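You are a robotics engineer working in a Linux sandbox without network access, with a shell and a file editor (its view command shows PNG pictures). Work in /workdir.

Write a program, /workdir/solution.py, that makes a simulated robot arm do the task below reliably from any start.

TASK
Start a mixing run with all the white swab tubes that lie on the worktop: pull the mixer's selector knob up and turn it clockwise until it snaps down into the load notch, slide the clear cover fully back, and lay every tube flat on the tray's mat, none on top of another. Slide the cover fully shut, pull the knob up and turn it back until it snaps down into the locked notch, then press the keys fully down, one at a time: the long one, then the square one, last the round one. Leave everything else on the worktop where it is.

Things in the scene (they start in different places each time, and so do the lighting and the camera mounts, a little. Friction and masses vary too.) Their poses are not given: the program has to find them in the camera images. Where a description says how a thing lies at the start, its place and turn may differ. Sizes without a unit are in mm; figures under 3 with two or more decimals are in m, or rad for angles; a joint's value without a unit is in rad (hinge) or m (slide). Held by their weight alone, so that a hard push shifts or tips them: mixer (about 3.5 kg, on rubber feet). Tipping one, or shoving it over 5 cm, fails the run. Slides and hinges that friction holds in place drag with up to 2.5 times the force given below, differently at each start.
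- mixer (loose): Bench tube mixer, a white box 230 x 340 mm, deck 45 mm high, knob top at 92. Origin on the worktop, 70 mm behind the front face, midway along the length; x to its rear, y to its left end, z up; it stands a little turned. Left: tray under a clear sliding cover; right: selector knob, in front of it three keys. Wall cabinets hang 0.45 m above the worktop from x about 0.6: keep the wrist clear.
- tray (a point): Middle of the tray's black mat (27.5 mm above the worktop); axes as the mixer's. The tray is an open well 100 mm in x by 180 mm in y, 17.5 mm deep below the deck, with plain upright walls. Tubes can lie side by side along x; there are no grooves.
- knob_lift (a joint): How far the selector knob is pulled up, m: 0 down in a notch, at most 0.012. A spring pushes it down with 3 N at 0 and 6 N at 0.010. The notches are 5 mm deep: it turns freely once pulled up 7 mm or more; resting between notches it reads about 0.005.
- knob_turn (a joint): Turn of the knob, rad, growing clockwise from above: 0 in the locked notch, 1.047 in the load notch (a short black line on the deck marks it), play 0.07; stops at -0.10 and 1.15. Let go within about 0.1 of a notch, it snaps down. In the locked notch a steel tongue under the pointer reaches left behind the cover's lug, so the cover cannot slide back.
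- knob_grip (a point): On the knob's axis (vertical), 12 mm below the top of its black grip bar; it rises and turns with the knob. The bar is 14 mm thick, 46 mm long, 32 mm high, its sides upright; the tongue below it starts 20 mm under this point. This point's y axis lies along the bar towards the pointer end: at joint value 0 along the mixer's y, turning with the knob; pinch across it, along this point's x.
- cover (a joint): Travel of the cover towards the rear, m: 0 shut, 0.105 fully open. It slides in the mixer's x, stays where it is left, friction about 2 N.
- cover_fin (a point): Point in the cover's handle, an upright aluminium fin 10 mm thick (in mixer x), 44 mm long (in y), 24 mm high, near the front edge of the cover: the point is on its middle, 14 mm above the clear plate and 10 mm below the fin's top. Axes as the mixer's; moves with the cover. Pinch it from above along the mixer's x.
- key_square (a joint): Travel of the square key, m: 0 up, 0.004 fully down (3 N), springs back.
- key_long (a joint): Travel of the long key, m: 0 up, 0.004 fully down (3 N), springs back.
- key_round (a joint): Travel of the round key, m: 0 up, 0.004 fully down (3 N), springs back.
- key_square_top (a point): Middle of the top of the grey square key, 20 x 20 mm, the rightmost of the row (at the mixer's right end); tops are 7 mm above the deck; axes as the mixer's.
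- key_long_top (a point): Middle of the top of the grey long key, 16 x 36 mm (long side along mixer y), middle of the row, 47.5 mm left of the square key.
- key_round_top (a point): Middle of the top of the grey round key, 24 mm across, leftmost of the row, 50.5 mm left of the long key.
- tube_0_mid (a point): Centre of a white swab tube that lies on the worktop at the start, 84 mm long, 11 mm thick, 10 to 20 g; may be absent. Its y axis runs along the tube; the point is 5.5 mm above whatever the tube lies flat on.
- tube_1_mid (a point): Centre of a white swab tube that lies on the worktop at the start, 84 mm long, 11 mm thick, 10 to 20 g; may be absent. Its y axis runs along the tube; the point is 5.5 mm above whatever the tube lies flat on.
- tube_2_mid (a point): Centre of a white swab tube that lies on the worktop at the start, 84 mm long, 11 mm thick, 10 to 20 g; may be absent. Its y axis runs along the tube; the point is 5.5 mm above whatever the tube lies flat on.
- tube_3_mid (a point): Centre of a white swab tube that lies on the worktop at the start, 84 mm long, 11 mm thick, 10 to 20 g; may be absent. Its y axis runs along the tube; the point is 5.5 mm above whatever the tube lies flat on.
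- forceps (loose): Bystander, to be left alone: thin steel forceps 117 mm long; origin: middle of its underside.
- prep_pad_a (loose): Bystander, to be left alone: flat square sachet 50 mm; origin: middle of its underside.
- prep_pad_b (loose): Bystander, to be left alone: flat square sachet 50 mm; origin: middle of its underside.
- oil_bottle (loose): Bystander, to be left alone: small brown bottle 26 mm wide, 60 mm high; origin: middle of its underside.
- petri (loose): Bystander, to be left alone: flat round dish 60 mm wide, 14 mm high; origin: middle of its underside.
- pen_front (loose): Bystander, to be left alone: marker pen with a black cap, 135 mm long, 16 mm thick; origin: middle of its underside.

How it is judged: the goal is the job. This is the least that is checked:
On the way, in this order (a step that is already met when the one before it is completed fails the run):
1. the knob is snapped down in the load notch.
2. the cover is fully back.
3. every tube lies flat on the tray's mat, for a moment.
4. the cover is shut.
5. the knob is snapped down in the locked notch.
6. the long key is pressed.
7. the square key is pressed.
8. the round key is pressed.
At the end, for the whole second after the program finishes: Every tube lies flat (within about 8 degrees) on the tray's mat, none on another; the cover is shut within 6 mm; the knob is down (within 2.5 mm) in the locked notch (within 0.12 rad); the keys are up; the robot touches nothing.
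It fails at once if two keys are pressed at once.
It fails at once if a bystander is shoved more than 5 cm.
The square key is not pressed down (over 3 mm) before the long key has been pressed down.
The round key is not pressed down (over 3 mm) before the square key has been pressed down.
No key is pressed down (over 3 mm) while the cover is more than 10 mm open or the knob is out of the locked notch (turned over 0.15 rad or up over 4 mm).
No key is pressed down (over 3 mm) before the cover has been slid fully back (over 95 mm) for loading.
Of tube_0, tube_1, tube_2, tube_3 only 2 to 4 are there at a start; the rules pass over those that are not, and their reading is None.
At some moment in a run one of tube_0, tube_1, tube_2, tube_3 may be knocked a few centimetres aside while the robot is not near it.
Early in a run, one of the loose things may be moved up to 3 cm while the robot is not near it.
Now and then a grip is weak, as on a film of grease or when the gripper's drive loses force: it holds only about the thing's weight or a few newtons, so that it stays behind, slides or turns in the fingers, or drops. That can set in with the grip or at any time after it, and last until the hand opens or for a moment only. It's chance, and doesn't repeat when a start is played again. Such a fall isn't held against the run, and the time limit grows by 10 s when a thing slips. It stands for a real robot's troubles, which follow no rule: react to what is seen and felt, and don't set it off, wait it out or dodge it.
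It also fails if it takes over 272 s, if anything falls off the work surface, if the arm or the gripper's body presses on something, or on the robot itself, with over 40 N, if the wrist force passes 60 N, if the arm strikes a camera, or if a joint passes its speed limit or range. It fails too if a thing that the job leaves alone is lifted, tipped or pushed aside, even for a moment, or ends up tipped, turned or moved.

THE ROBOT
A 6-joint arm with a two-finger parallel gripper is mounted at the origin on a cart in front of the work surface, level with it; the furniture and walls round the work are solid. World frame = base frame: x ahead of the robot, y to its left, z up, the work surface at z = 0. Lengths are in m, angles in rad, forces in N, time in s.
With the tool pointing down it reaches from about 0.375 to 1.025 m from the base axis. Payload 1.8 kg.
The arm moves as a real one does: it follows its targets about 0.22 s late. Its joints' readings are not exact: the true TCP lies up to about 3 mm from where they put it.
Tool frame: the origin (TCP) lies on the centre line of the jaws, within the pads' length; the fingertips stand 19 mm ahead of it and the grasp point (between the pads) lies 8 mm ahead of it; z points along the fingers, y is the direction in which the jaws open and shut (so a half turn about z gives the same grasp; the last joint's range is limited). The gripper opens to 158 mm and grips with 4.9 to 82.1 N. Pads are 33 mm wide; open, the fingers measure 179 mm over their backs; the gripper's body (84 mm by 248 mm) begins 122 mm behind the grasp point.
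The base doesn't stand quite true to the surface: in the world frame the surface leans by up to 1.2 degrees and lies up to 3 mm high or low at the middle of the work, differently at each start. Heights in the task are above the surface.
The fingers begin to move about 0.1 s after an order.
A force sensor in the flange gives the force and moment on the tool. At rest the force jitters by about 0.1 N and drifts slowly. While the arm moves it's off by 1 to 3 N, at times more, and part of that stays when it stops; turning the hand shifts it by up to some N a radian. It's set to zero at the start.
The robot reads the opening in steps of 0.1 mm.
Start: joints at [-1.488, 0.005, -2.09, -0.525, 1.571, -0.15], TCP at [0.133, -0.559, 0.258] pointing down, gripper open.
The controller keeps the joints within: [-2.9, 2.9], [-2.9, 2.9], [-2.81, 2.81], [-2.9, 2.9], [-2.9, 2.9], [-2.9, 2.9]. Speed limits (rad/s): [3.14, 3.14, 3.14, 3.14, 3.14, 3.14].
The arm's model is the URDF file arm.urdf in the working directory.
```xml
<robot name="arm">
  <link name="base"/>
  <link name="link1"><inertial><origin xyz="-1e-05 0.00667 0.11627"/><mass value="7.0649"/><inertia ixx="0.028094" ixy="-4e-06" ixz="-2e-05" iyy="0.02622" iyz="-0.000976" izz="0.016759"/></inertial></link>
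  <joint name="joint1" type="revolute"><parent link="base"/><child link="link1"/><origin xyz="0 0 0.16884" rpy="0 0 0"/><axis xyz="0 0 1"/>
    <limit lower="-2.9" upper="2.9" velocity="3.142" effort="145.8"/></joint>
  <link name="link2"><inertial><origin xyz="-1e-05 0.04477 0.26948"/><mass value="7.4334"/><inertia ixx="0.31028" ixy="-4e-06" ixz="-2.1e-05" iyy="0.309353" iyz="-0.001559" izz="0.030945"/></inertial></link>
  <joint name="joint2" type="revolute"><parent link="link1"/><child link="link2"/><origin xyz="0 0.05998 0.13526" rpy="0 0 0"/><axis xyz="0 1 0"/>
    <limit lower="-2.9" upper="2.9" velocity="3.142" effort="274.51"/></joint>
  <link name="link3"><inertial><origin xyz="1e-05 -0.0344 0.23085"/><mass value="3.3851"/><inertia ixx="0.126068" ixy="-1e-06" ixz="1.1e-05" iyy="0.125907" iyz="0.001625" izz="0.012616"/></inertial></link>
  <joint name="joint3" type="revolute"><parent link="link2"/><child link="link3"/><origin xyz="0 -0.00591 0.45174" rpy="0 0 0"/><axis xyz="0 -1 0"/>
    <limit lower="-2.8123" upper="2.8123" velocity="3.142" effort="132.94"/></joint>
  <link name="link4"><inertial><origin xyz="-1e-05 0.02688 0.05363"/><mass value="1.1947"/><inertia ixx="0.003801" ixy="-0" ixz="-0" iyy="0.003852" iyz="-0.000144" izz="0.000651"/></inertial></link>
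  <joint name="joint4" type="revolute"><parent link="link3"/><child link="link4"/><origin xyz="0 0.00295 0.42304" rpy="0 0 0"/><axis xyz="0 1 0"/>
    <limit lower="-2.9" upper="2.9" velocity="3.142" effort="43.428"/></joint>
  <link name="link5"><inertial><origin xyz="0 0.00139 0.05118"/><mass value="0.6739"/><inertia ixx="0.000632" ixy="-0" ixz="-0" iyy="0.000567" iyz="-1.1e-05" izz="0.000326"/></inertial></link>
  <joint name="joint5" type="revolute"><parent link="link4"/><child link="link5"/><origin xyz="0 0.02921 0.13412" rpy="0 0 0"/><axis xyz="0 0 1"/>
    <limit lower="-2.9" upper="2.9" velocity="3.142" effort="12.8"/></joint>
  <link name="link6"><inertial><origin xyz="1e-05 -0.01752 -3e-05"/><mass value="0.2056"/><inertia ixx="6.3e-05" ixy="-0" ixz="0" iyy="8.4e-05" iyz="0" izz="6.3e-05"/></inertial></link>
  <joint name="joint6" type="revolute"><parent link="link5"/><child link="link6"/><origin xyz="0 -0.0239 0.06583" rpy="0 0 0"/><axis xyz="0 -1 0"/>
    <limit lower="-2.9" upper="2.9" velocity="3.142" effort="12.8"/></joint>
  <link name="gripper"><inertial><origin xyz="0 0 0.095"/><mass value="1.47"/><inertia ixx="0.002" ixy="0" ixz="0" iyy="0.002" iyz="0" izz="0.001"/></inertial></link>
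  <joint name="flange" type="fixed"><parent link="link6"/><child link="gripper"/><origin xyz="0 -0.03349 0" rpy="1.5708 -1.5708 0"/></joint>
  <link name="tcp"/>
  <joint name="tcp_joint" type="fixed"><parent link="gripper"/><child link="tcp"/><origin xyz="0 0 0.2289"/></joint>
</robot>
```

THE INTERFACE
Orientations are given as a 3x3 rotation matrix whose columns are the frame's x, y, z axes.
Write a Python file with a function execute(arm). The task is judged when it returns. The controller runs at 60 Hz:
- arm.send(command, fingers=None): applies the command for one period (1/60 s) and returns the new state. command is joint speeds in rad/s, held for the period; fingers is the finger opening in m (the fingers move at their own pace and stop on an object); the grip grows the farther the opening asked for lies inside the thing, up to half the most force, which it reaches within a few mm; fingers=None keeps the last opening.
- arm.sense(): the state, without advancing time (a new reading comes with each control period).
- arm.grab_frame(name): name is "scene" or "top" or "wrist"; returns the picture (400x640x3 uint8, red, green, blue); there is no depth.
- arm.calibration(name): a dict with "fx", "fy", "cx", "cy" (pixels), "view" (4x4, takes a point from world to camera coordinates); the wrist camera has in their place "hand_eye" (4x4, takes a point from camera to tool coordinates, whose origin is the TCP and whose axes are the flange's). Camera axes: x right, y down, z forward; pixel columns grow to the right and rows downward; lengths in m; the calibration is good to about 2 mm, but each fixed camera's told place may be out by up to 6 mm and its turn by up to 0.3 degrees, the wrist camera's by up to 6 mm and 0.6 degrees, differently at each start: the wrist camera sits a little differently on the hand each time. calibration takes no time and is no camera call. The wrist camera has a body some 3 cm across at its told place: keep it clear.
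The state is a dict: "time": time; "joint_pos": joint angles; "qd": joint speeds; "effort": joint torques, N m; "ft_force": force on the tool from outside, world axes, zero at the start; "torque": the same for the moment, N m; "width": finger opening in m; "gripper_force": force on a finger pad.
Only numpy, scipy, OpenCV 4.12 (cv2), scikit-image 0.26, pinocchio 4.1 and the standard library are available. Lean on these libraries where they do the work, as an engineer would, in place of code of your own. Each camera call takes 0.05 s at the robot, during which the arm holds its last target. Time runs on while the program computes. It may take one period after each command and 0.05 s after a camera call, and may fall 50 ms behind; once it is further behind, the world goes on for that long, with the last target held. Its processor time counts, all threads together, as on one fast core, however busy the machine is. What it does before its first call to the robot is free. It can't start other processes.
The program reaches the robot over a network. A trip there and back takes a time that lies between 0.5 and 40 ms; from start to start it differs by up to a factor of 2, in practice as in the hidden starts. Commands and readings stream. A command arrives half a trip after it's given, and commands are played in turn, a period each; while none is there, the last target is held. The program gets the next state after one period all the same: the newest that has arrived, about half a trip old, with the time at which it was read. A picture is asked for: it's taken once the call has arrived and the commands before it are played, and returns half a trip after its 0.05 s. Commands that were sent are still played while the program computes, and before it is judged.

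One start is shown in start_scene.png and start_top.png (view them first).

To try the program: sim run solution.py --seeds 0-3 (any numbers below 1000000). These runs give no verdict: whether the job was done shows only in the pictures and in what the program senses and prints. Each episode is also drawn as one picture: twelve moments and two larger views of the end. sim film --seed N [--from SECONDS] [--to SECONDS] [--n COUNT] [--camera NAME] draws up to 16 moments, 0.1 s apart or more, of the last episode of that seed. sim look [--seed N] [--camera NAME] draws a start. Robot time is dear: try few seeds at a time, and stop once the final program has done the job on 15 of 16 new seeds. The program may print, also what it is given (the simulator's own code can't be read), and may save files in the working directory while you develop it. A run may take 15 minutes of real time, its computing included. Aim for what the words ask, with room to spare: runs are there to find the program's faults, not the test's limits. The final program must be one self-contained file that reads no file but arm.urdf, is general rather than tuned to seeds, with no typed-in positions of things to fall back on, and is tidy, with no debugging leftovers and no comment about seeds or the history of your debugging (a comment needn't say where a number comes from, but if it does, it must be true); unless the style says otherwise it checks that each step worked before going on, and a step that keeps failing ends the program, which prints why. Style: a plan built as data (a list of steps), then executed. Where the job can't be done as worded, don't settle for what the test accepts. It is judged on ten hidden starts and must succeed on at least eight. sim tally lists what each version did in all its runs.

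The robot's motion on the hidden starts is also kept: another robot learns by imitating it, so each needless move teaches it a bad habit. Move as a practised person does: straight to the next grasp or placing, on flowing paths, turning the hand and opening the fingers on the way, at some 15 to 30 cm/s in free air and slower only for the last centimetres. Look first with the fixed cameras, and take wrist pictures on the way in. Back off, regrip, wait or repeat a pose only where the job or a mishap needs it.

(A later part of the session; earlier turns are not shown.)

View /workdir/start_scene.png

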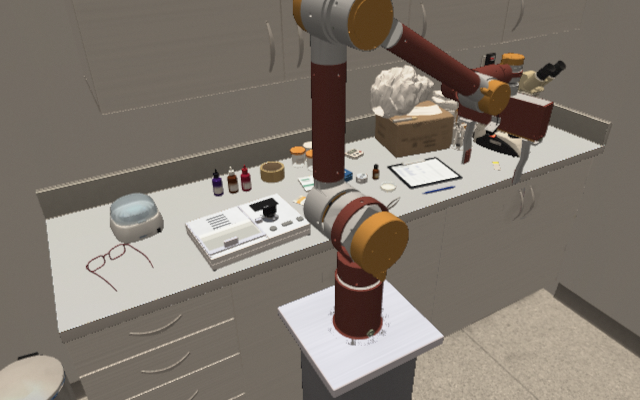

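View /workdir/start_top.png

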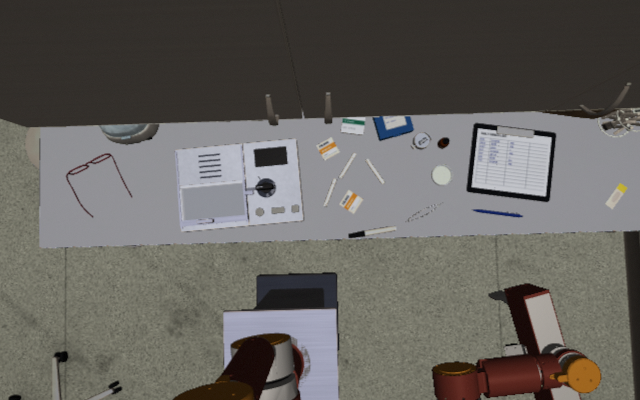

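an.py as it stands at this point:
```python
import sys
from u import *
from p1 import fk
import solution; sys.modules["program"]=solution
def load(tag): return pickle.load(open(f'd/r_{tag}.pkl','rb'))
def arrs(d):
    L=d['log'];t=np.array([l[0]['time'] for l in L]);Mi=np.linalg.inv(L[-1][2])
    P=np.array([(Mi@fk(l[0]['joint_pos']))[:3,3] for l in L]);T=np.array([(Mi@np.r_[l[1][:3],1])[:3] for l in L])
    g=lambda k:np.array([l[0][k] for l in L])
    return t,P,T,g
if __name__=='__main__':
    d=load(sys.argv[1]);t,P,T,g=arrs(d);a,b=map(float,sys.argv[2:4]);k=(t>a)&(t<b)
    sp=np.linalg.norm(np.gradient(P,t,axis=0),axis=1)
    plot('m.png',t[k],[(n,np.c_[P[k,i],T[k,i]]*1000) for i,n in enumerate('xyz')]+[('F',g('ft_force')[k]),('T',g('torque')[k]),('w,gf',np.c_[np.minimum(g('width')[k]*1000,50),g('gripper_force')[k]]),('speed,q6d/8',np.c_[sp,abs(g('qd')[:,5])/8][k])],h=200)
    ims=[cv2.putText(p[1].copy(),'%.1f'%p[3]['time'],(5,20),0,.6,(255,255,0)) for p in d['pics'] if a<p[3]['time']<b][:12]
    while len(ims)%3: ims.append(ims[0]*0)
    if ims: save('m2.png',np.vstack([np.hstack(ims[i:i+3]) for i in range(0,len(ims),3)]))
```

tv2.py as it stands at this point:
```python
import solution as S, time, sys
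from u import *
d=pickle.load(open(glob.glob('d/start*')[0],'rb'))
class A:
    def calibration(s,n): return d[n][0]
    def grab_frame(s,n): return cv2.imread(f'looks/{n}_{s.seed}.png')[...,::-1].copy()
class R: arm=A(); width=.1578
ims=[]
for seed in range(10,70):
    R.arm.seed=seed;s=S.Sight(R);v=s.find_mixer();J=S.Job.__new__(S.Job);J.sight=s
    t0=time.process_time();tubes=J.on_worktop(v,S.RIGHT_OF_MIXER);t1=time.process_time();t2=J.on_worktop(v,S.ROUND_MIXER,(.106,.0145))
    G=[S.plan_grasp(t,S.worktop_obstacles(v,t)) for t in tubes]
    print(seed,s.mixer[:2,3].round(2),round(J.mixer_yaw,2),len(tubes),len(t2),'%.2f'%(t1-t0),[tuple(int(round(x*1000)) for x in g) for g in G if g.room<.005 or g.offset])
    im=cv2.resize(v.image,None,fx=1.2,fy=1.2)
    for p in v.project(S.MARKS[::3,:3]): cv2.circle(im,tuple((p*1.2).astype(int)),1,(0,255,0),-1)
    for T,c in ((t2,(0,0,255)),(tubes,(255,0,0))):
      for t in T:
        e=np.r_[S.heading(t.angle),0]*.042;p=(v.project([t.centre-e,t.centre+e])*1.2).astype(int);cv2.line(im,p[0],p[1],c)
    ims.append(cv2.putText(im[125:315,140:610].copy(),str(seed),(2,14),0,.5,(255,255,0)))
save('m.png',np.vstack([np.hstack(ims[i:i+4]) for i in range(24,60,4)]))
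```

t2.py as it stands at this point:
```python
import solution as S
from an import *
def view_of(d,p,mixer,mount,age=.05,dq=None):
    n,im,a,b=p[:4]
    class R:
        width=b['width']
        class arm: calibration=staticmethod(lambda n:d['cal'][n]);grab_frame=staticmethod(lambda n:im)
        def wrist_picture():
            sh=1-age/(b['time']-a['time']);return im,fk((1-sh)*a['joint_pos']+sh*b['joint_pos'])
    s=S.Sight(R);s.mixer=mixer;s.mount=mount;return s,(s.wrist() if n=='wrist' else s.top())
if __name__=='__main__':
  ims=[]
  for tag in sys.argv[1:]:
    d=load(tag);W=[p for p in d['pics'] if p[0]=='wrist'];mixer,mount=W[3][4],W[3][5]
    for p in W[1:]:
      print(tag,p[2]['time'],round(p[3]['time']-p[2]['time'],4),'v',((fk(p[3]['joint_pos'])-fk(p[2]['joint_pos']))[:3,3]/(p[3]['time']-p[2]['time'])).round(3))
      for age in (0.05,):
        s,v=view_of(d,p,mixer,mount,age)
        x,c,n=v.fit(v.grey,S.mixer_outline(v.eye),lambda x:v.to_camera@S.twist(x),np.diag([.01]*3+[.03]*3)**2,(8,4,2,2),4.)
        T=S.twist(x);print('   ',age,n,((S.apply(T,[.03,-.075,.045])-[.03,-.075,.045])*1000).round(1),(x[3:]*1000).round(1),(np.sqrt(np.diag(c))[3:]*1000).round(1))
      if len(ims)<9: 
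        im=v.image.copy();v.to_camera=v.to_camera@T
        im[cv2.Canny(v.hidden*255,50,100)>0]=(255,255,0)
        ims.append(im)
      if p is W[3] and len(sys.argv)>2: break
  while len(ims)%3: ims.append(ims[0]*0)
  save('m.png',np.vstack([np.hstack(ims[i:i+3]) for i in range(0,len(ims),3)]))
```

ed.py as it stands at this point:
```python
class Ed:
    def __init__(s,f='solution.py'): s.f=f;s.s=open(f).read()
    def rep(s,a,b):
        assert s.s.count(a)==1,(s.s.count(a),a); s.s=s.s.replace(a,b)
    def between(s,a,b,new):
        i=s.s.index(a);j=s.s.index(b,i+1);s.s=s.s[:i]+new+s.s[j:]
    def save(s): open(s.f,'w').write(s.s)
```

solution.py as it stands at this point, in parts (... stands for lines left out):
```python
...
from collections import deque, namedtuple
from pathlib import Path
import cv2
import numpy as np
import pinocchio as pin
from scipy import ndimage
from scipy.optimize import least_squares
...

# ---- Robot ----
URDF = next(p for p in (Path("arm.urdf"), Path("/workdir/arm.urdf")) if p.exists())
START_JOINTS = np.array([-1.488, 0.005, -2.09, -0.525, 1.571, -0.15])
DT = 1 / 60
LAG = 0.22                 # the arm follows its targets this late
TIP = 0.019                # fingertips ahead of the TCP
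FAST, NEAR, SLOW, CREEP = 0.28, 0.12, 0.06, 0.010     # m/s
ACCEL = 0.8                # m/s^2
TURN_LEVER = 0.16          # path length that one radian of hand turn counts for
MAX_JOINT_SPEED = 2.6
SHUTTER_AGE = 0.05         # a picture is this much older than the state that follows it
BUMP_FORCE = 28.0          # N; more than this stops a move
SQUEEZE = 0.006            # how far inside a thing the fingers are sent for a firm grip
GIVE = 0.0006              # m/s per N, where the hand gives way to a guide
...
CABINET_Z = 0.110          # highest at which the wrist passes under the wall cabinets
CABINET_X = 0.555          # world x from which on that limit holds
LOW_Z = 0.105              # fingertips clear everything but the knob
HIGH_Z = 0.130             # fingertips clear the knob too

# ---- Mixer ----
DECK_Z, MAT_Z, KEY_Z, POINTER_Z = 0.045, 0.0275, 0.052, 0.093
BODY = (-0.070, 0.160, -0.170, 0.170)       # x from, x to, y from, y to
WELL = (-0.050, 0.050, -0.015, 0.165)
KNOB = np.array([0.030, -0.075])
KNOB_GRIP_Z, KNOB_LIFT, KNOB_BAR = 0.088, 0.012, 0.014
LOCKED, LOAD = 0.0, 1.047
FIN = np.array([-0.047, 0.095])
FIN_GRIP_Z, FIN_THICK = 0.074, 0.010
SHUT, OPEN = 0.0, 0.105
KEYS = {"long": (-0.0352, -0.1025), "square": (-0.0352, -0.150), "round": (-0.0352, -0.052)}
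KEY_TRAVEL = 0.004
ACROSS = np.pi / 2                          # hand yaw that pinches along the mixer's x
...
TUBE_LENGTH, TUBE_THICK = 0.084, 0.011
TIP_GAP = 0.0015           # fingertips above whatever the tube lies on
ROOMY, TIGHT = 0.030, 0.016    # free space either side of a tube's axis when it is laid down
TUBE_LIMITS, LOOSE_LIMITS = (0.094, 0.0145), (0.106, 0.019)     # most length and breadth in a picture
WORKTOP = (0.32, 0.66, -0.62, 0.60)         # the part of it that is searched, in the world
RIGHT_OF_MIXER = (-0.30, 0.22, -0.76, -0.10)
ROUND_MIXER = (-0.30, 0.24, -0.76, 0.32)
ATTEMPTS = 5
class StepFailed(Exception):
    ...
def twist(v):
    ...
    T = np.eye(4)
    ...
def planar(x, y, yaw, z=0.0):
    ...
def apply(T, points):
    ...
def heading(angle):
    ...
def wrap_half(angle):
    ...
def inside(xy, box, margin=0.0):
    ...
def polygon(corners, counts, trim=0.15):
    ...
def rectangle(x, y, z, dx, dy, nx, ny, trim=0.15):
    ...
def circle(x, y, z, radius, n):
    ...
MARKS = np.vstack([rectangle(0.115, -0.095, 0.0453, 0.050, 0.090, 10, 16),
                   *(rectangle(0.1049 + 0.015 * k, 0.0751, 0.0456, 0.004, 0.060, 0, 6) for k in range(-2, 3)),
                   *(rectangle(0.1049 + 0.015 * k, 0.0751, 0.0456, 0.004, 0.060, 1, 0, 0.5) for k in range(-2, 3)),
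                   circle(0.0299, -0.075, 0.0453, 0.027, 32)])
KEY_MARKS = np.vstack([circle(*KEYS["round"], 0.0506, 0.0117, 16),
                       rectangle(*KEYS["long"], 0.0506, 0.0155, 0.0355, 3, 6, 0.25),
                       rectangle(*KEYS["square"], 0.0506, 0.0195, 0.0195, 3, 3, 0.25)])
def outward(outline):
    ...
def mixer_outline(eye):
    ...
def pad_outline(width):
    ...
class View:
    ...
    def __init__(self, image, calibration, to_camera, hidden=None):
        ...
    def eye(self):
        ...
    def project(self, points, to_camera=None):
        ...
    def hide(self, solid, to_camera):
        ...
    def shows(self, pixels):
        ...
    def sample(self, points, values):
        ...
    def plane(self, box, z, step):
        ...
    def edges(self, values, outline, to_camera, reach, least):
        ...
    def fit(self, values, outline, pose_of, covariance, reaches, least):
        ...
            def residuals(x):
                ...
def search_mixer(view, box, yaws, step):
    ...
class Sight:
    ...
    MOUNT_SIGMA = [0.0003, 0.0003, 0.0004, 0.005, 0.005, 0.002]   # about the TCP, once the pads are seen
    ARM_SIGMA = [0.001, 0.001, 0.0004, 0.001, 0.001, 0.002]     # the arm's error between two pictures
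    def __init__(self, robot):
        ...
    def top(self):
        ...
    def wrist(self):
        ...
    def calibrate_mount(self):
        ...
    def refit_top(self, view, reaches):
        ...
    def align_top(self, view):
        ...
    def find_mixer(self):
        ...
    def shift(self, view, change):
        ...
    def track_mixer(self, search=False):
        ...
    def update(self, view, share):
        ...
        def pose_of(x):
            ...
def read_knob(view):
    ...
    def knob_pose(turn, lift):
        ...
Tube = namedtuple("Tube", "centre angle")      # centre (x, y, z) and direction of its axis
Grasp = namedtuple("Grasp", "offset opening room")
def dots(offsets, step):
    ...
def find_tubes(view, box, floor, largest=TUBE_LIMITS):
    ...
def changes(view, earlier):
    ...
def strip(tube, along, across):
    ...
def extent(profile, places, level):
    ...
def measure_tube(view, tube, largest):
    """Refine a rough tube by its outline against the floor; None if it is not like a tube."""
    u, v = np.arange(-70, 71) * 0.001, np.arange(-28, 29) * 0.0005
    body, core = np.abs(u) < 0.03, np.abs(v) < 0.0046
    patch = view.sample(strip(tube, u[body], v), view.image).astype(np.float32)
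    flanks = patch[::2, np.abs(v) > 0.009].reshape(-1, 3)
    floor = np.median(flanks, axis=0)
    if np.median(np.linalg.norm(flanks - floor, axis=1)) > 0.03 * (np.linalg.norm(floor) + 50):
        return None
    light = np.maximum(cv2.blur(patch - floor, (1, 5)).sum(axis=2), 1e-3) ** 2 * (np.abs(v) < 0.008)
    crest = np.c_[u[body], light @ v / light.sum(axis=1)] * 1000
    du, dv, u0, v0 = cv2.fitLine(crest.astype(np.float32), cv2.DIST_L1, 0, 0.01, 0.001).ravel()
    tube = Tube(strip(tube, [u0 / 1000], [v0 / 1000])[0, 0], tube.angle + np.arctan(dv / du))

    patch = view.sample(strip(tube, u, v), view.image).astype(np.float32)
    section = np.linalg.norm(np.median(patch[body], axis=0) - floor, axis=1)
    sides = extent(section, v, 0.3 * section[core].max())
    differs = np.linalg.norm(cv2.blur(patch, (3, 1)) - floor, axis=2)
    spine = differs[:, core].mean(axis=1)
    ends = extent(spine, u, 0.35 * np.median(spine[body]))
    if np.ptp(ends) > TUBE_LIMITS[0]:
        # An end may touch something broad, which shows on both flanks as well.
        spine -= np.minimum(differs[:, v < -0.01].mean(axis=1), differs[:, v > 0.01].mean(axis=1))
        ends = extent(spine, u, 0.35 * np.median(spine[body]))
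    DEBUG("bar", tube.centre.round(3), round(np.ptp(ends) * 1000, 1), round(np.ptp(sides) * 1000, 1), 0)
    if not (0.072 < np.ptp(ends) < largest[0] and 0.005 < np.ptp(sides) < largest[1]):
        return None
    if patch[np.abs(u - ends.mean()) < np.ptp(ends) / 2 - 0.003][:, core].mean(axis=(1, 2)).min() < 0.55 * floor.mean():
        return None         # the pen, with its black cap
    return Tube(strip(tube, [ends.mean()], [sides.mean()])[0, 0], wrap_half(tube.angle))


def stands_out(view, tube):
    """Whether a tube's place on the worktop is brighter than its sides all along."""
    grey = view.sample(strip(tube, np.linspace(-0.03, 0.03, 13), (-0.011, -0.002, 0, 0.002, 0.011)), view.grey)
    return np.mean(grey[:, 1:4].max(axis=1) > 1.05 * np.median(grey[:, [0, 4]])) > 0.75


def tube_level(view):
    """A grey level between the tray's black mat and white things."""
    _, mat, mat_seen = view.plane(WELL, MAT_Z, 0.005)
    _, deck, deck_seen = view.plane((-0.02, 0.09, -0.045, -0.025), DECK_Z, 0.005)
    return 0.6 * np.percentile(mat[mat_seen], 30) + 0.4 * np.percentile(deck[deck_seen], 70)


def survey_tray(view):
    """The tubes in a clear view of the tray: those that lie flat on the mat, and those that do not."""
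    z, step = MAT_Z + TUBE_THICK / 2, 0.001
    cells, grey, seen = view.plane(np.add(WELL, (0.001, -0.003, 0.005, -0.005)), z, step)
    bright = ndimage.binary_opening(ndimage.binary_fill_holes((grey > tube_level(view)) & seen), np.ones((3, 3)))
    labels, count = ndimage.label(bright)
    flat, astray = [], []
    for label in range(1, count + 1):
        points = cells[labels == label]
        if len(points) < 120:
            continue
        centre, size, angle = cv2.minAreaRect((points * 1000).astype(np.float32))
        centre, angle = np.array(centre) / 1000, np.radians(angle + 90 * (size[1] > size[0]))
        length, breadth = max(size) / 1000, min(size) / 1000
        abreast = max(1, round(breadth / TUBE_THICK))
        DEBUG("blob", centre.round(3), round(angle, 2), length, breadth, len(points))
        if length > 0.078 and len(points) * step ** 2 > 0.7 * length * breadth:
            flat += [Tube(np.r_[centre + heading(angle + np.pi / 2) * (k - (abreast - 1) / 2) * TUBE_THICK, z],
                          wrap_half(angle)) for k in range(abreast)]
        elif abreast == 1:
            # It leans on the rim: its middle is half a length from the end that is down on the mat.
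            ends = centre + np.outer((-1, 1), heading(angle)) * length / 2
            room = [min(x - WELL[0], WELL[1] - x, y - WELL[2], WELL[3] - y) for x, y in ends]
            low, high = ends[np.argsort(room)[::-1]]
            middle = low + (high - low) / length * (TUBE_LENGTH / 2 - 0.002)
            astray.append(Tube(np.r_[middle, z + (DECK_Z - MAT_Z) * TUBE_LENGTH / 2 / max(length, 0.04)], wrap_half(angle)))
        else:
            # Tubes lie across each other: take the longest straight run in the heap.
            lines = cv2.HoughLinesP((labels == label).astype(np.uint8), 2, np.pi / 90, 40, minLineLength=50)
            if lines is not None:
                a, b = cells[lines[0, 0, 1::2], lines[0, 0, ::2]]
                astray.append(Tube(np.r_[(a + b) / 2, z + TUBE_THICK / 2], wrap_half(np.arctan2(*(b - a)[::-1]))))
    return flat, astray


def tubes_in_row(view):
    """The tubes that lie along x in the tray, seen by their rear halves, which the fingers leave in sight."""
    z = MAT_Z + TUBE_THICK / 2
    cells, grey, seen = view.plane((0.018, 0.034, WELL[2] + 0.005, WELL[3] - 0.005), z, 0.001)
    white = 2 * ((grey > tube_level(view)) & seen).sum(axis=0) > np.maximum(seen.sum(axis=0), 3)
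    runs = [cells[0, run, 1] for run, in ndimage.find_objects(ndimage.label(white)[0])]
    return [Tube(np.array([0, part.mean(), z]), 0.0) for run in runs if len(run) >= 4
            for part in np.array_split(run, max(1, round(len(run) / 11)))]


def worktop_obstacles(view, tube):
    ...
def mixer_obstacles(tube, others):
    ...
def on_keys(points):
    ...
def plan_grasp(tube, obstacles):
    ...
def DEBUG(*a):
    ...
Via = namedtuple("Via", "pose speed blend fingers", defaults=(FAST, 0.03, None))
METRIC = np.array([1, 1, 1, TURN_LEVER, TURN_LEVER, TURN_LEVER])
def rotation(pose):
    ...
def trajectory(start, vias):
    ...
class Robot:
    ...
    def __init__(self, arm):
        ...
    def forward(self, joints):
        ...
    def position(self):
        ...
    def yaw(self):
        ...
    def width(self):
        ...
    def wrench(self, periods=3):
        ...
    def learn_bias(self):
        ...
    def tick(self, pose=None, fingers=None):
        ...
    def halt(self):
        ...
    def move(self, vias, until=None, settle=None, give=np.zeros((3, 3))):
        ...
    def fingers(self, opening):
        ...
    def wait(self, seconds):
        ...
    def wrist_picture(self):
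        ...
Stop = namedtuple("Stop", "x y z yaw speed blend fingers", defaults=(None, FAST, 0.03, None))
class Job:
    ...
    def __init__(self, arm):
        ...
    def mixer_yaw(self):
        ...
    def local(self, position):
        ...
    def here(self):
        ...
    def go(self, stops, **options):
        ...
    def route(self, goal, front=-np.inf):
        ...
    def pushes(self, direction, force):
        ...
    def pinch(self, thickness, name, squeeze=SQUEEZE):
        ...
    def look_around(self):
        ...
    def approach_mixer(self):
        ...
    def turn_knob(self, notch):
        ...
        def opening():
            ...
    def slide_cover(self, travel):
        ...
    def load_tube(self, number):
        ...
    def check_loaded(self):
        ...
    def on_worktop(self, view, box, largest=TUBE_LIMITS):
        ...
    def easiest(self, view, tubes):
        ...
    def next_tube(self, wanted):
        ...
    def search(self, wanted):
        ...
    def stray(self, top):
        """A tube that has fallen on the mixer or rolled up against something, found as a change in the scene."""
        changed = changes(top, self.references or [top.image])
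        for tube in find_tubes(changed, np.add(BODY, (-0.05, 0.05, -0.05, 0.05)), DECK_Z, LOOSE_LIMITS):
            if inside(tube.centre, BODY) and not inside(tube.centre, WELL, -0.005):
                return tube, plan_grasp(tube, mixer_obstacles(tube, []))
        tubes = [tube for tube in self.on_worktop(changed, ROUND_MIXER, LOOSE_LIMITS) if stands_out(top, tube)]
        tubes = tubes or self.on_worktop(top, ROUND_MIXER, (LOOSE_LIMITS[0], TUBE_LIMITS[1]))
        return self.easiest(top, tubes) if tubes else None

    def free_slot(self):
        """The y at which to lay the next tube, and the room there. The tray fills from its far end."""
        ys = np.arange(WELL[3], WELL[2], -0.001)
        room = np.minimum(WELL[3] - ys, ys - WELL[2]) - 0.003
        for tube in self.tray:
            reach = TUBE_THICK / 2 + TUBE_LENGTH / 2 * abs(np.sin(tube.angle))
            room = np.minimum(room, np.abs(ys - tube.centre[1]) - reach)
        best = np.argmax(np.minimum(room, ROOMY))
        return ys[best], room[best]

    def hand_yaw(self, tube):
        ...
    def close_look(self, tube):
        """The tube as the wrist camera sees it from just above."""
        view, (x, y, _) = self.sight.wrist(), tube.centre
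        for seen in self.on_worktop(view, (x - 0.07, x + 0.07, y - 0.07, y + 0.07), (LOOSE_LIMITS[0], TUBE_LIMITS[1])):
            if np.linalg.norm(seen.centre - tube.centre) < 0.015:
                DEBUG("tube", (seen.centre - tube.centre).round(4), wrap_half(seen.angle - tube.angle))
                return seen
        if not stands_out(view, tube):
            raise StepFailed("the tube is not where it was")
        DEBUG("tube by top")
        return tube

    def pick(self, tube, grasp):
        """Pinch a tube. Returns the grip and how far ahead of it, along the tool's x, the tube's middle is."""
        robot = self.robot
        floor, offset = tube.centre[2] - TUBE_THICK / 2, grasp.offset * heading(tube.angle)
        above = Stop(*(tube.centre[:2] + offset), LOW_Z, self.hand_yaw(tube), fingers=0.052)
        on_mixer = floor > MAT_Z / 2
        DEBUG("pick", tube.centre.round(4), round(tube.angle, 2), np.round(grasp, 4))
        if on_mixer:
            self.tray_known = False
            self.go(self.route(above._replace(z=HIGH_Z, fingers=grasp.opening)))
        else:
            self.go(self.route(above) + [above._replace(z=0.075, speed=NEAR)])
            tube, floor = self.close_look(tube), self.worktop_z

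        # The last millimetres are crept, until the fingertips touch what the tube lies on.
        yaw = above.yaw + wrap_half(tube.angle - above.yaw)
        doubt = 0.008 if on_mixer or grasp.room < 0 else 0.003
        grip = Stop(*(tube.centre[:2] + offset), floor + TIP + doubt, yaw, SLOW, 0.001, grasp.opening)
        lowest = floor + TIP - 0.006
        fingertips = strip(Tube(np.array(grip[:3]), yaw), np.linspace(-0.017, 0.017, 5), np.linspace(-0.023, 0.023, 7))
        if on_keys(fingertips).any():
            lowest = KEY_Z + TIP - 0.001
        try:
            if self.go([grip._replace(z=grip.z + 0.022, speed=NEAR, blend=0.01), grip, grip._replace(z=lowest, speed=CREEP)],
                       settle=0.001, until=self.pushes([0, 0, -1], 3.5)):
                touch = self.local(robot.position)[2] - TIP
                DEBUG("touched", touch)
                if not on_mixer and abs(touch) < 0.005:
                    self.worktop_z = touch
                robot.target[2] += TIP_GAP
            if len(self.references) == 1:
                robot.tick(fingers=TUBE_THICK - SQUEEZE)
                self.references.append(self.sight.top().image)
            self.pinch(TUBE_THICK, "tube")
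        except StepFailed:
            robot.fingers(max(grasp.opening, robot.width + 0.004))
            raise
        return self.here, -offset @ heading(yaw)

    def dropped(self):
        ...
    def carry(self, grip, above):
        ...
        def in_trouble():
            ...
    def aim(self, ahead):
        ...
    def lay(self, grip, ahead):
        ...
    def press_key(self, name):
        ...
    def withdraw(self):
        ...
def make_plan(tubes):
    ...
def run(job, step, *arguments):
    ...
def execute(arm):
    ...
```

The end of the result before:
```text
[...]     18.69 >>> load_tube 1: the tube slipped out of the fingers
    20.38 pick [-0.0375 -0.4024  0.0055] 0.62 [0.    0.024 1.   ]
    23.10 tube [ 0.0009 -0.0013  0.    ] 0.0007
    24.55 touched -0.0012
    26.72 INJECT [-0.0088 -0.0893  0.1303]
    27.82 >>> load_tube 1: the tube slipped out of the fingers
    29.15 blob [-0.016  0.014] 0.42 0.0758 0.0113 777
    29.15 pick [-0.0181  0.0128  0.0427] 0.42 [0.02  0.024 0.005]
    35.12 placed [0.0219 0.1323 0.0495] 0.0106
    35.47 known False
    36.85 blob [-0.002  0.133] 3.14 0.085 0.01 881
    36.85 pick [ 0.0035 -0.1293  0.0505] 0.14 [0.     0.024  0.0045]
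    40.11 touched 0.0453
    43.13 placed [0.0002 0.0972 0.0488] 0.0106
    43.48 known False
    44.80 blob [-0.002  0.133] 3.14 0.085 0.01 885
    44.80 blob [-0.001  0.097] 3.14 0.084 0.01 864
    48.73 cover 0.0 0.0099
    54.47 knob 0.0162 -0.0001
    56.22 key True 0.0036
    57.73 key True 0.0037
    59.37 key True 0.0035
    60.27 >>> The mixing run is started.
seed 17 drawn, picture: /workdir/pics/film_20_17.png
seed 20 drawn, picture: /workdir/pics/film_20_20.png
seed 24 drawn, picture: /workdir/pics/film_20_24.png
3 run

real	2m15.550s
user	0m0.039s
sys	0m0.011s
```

```bash
cd /workdir; python - <<'E'
from an import *
d=load(11419)
def g(t,n='wrist'):
    p=min((p for p in d['pics'] if p[0]==n),key=lambda p:abs(p[3]['time']-t));return cv2.putText(p[1].copy(),f'{t}',(5,390),0,.6,(255,255,0))
ims=[g(32.9),g(43.1),g(51.8),g(48.6,'top')]
save('m.png',np.vstack([np.hstack(ims[i:i+2]) for i in range(0,len(ims),2)]))
t,P,T,G=arrs(d);F=G('ft_force');k=np.flatnonzero(np.linalg.norm(F,axis=1)>30);print([(round(t[i],1),P[i].round(3),F[i].round()) for i in k[::6]])
for tag in (11501,14235):
  d=load(tag);t,P,T,G=arrs(d);F=G('ft_force');k=np.flatnonzero(abs(F[:,2])>17);print([(round(t[i],1),P[i].round(3),F[i].round()) for i in k[::6]])
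E
OMP_NUM_THREADS=1 python tv2.py | awk '$1==33||$1==34||$1==37||$1==48'
```

View /workdir/pics/film_20_24.png

```text
[(np.float64(54.0), array([-0.114, -0.547,  0.017]), array([-15.,  15.,  34.])), (np.float64(54.1), array([-0.115, -0.546,  0.018]), array([-15.,  13.,  31.])), (np.float64(54.2), array([-0.116, -0.546,  0.018]), array([-14.,  13.,  29.]))]
[(np.float64(16.1), array([-0.018, -0.278,  0.019]), array([-10.,  -0.,  19.])), (np.float64(16.2), array([-0.018, -0.278,  0.019]), array([-12.,   0.,  22.])), (np.float64(16.4), array([-0.018, -0.278,  0.019]), array([-9., -1., 18.])), (np.float64(24.7), array([-0.037, -0.403,  0.019]), array([-15.,   6.,  28.])), (np.float64(24.8), array([-0.037, -0.403,  0.019]), array([-10.,   5.,  22.])), (np.float64(24.9), array([-0.037, -0.403,  0.019]), array([-8.,  3., 18.])), (np.float64(40.2), array([ 0.004, -0.128,  0.064]), array([-18.,   1.,  25.])), (np.float64(56.3), array([-0.034, -0.104,  0.067]), array([-9., -6., 19.])), (np.float64(57.8), array([-0.033, -0.15 ,  0.067]), array([-6., -2., 20.])), (np.float64(59.4), array([-0.035, -0.053,  0.067]), array([-8., -6., 17.])), (np.float64(59.5), array([-0.035, -0.053,  0.067]), array([-10.,  -6.,  20.]))]
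[(np.float64(34.1), array([ 0.003, -0.138,  0.064]), array([-15.,  -5.,  18.])), (np.float64(50.8), array([-0.034, -0.103,  0.067]), array([ -8., -12.,  22.])), (np.float64(52.3), array([-0.034, -0.15 ,  0.067]), array([ -4., -11.,  18.])), (np.float64(52.4), array([-0.034, -0.15 ,  0.067]), array([ -5., -10.,  19.])), (np.float64(54.1), array([-0.035, -0.053,  0.067]), array([ -7., -13.,  18.]))]
33 [0.43 0.12] 0.11 4 3 0.06 [(26, 24, 6)]
34 [0.45 0.16] 0.21 5 5 0.05 [(-20, 24, 5)]
37 [0.44 0.18] 0.18 3 2 0.07 [(14, 24, 8)]
48 [0.43 0.12] 0.22 5 4 0.06 [(-20, 24, 8)]
```

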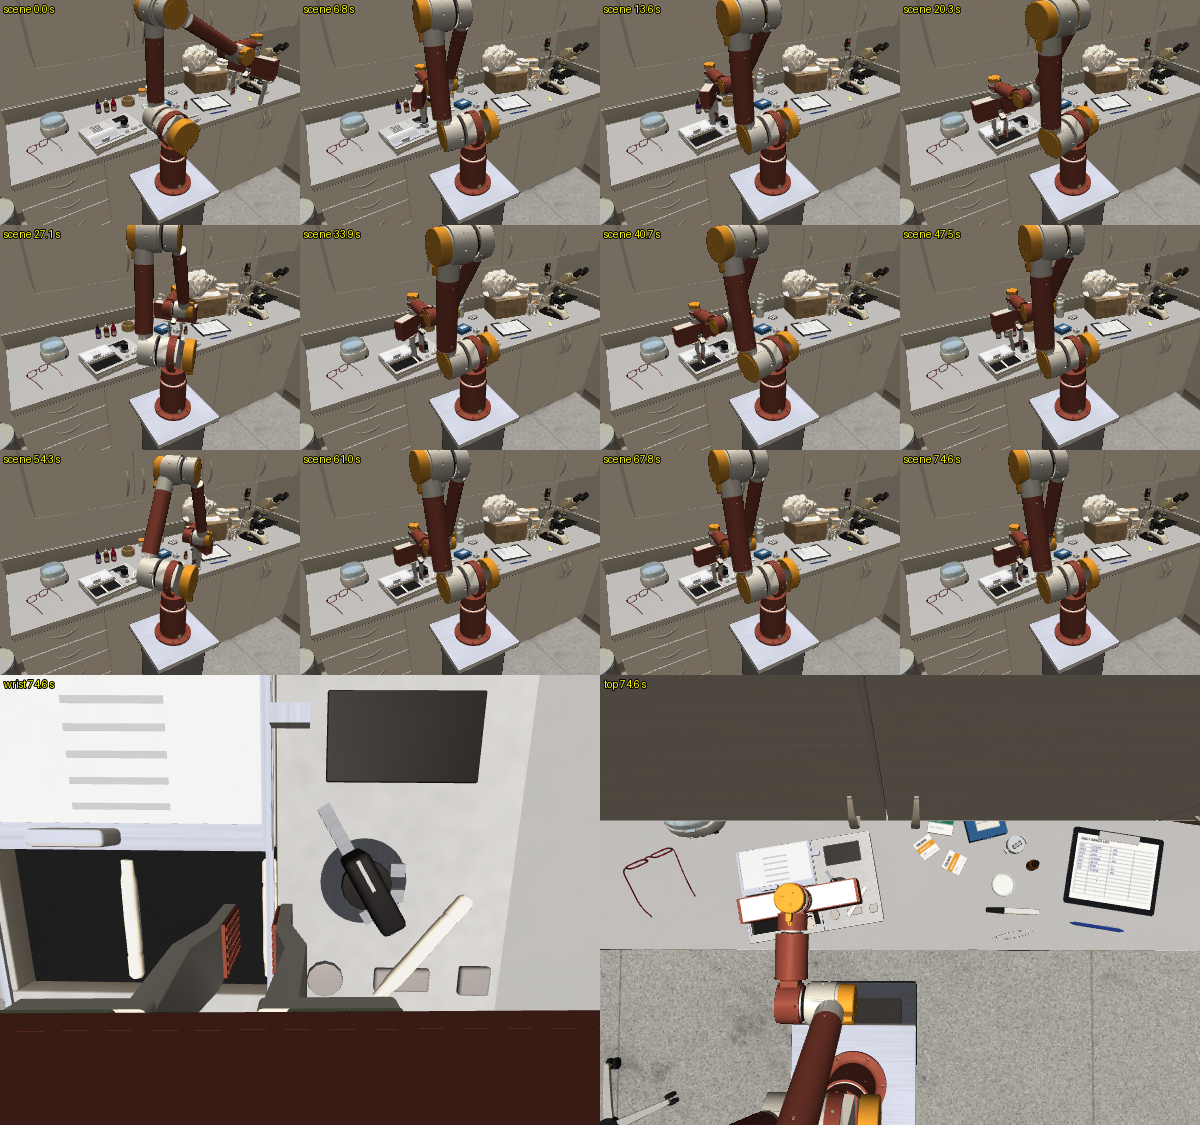

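View /workdir/m2.png

```bash
cd /workdir; python - <<'E'
from t2 import *
d=load(11419)
def pic(t,n='wrist'): return min((p for p in d['pics'] if p[0]==n),key=lambda p:abs(p[3]['time']-t))
ims=[]
for t in (32.9,43.1):
    p=pic(t);s,v=view_of(d,p,p[4],p[5]);s.update(v,.4);c,g,seen=v.plane((-.06,.06,-.03,.18),.033,.00025);g=g[::-1,::-1].copy()
    print(S.tube_level(v),v.plane((0,0.001,-.02,.005),.033,.001)[1][0].round(),v.plane((0,0.001,.15,.17),.033,.001)[1][0].round(),v.plane((-.055,-.04,.05,.051),.033,.001)[1][:,0].round())
    cv2.rectangle(g,(60,40),(780,440),255);ims.append(g)
save('m5.png',np.hstack(ims).astype(np.uint8))
E
```

View /workdir/m5.png

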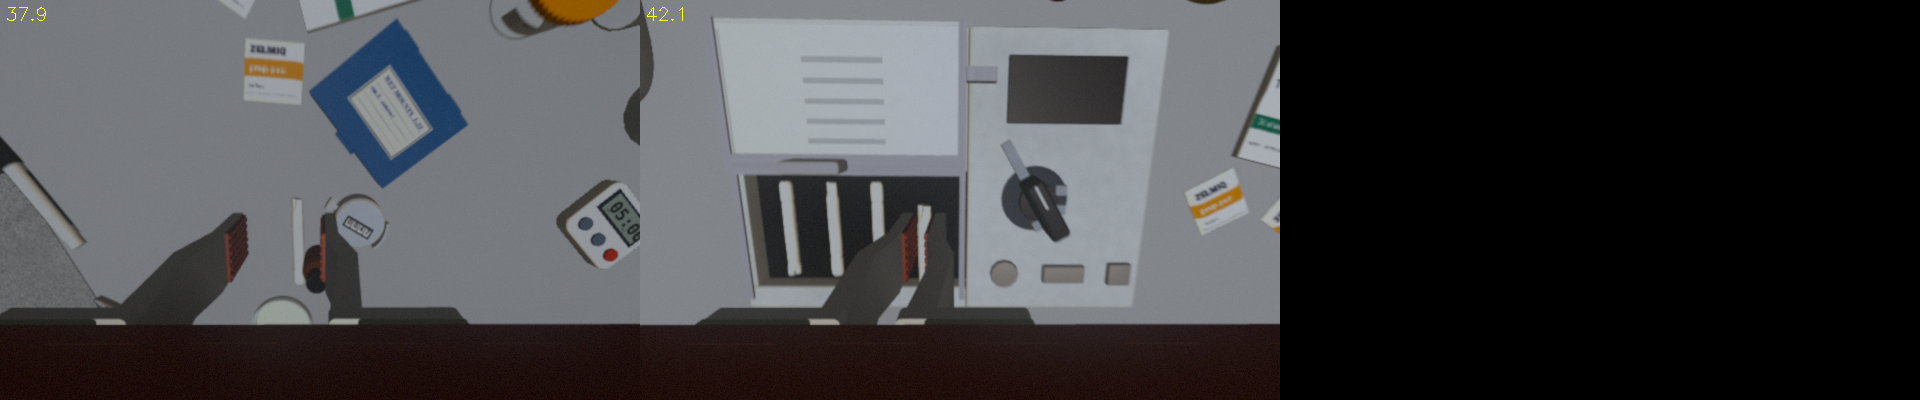

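```text
103.95505 [201. 142.  71.  41.  32.  27.  29.  29.  34.  34.  34.  32.  32.  31.  31.  32.  35.  35.  34.  55. 150. 230. 239. 237. 236. 236.] [ 31.  29.  31.  31.  31.  30.  29.  32.  33.  51.  70.  79.  94. 147. 207. 215. 211. 189. 200. 219. 217.] [218. 210. 177. 132. 110. 102.  70.  35.  27.  29.  31.  30.  29.  30.  29.  28.]
102.5555 [192. 148. 189. 231. 233. 234. 234. 233. 225. 199. 142.  77.  39.  32.  32.  30.  32.  30.  32.  31.  31.  31.  31.  31.  30.  30.] [ 30.  29.  28.  31.  31.  29.  30.  28.  34.  54.  73.  79.  97. 151. 201. 210. 196. 176. 196. 217. 215.] [215. 210. 178. 132. 110.  98.  71.  41.  31.  31.  30.  28.  31.  31.  28.  32.]
```

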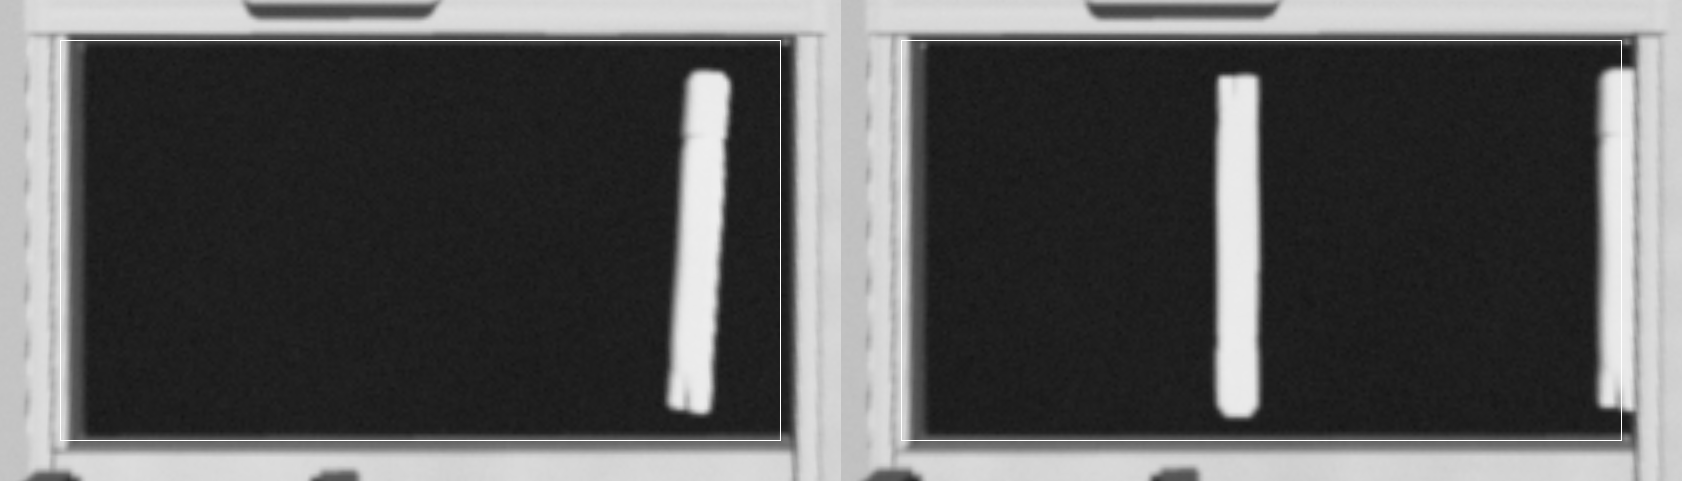

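```bash
cd /workdir; python - <<'E'
from ed import Ed
e=Ed()
e.rep("WELL = (-0.050, 0.050, -0.015, 0.165)","WELL = (-0.050, 0.050, -0.020, 0.160)")
e.rep("(0.001, -0.003, 0.005, -0.005)","(0.001, -0.002, 0.003, -0.003)")
e.rep("WELL[2] + 0.005, WELL[3] - 0.005), z, 0.001)","WELL[2] + 0.003, WELL[3] - 0.003), z, 0.001)")
e.rep("(-0.02, 0.09, -0.045, -0.025)","(-0.02, 0.09, -0.045, -0.030)")
e.rep("not inside(tube.centre, WELL, -0.005)","not inside(tube.centre, WELL, 0.002)")
e.rep("ys - WELL[2]) - 0.003","ys - WELL[2]) - 0.001")
e.between("    if patch[np.abs(u - ends","def stands_out",'''    tube = Tube(strip(tube, [ends.mean()], [sides.mean()])[0, 0], wrap_half(tube.angle))
    return None if is_pen(view, tube) else tube


def is_pen(view, tube):
    """Whether a white bar runs on as a long black cap."""
    u = np.arange(-0.1, 0.1, 0.002)
    points = strip(tube, u, (-0.002, 0, 0.002))
    grey = view.sample(points, view.grey).mean(axis=1)
    black = (grey < 0.55 * np.median(grey[np.abs(u) < 0.025])) & (view.sample(points, view.hidden).max(axis=1) == 0)
    caps = ndimage.binary_opening(black, np.ones(17))
    return caps[np.abs(u) < 0.056].any() or black[np.abs(u) < 0.034].sum() > 3


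''')
e.rep("        if not stands_out(view, tube):","        if not stands_out(view, tube) or is_pen(view, tube):")
e.rep("if stands_out(top, tube)]","\n                 if stands_out(top, tube) and not is_pen(top, tube)]")
e.s=e.s.replace("LOOSE_LIMITS) \n","LOOSE_LIMITS)\n")
e.rep("            self.tray_known = False\n","            self.tray_known &= not inside(tube.centre, WELL)\n")
e.rep("0.06, 0.010     # m/s","0.06, 0.008     # m/s")
e.rep("robot.target[2] += TIP_GAP","robot.target[2] += 1.5 * TIP_GAP")
e.save()
E
sed -i 's/^    print(seed,s.mixer.*/    print(seed,len(tubes),len(t2),pen,end=" | ")/; s/^    t0=time/    pen=[];isp=S.__dict__.setdefault("_isp",S.is_pen);S.is_pen=lambda v,t:(isp(v,t) and (pen.append(1) or True))\n    t0=time/' tv2.py; OMP_NUM_THREADS=1 python tv2.py; echo; python - <<'E'
from t2 import *
d=load(11419)
for p in d['pics'][2:]:
    s,v=view_of(d,p,p[4],p[5]);J=S.Job.__new__(S.Job);J.sight=s
    if p[0]=='top': print(round(p[3]['time']),[t.centre[:2].round(3) for t in J.on_worktop(v,S.ROUND_MIXER,(.106,.0145))],S.is_pen(v,S.Tube(np.array([-.105,-.522,.0055]),1.34)))
    elif 51<p[3]['time']<52: print('wrist pen',S.is_pen(v,S.Tube(np.array([-.105,-.522,.0055]),1.34)))
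    elif 43<p[3]['time']<44: s.update(v,.4);print(S.survey_tray(v))
E
```

```text
10 4 4 [] | 11 4 4 [] | 12 4 4 [] | 13 2 2 [] | 14 4 4 [] | 15 4 4 [] | 16 4 4 [] | 17 2 2 [] | 18 4 4 [] | 19 3 3 [] | 20 2 3 [] | 21 4 4 [] | 22 4 4 [] | 23 2 2 [] | 24 3 3 [] | 25 2 2 [] | 26 2 2 [] | 27 3 3 [1] | 28 2 2 [] | 29 4 4 [] | 30 2 2 [1] | 31 3 3 [] | 32 2 2 [] | 33 4 3 [] | 34 4 4 [1, 1] | 35 2 2 [] | 36 3 3 [] | 37 3 2 [] | 38 3 3 [] | 39 2 2 [] | 40 4 4 [] | 41 3 3 [] | 42 2 2 [1, 1] | 43 3 3 [] | 44 4 4 [] | 45 4 4 [] | 46 3 3 [] | 47 4 4 [] | 48 4 4 [1] | 49 3 3 [] | 50 2 2 [] | 51 3 3 [] | 52 2 2 [] | 53 4 4 [] | 54 3 3 [] | 55 4 4 [] | 56 2 2 [] | 57 4 4 [] | 58 3 3 [] | 59 2 2 [] | 60 4 4 [] | 61 4 4 [] | 62 2 2 [] | 63 4 4 [] | 64 4 4 [] | 65 3 3 [] | 66 4 4 [] | 67 3 3 [] | 68 2 2 [] | 69 2 2 [] | 
12 [array([-0.045, -0.357]), array([-0.083, -0.214]), array([-0.115, -0.347])] True
16 [array([-0.045, -0.358]), array([-0.116, -0.347])] True
20 [array([-0.045, -0.357]), array([-0.116, -0.346])] True
33 [array([-0.045, -0.357])] True
([Tube(centre=array([-0.0015,  0.081 ,  0.033 ]), angle=np.float64(0.0)), Tube(centre=array([ 0.0005, -0.013 ,  0.033 ]), angle=np.float64(0.0))], [])
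43 [] True
49 [] True
wrist pen True
59 [] True
64 [] True
70 [] True
```

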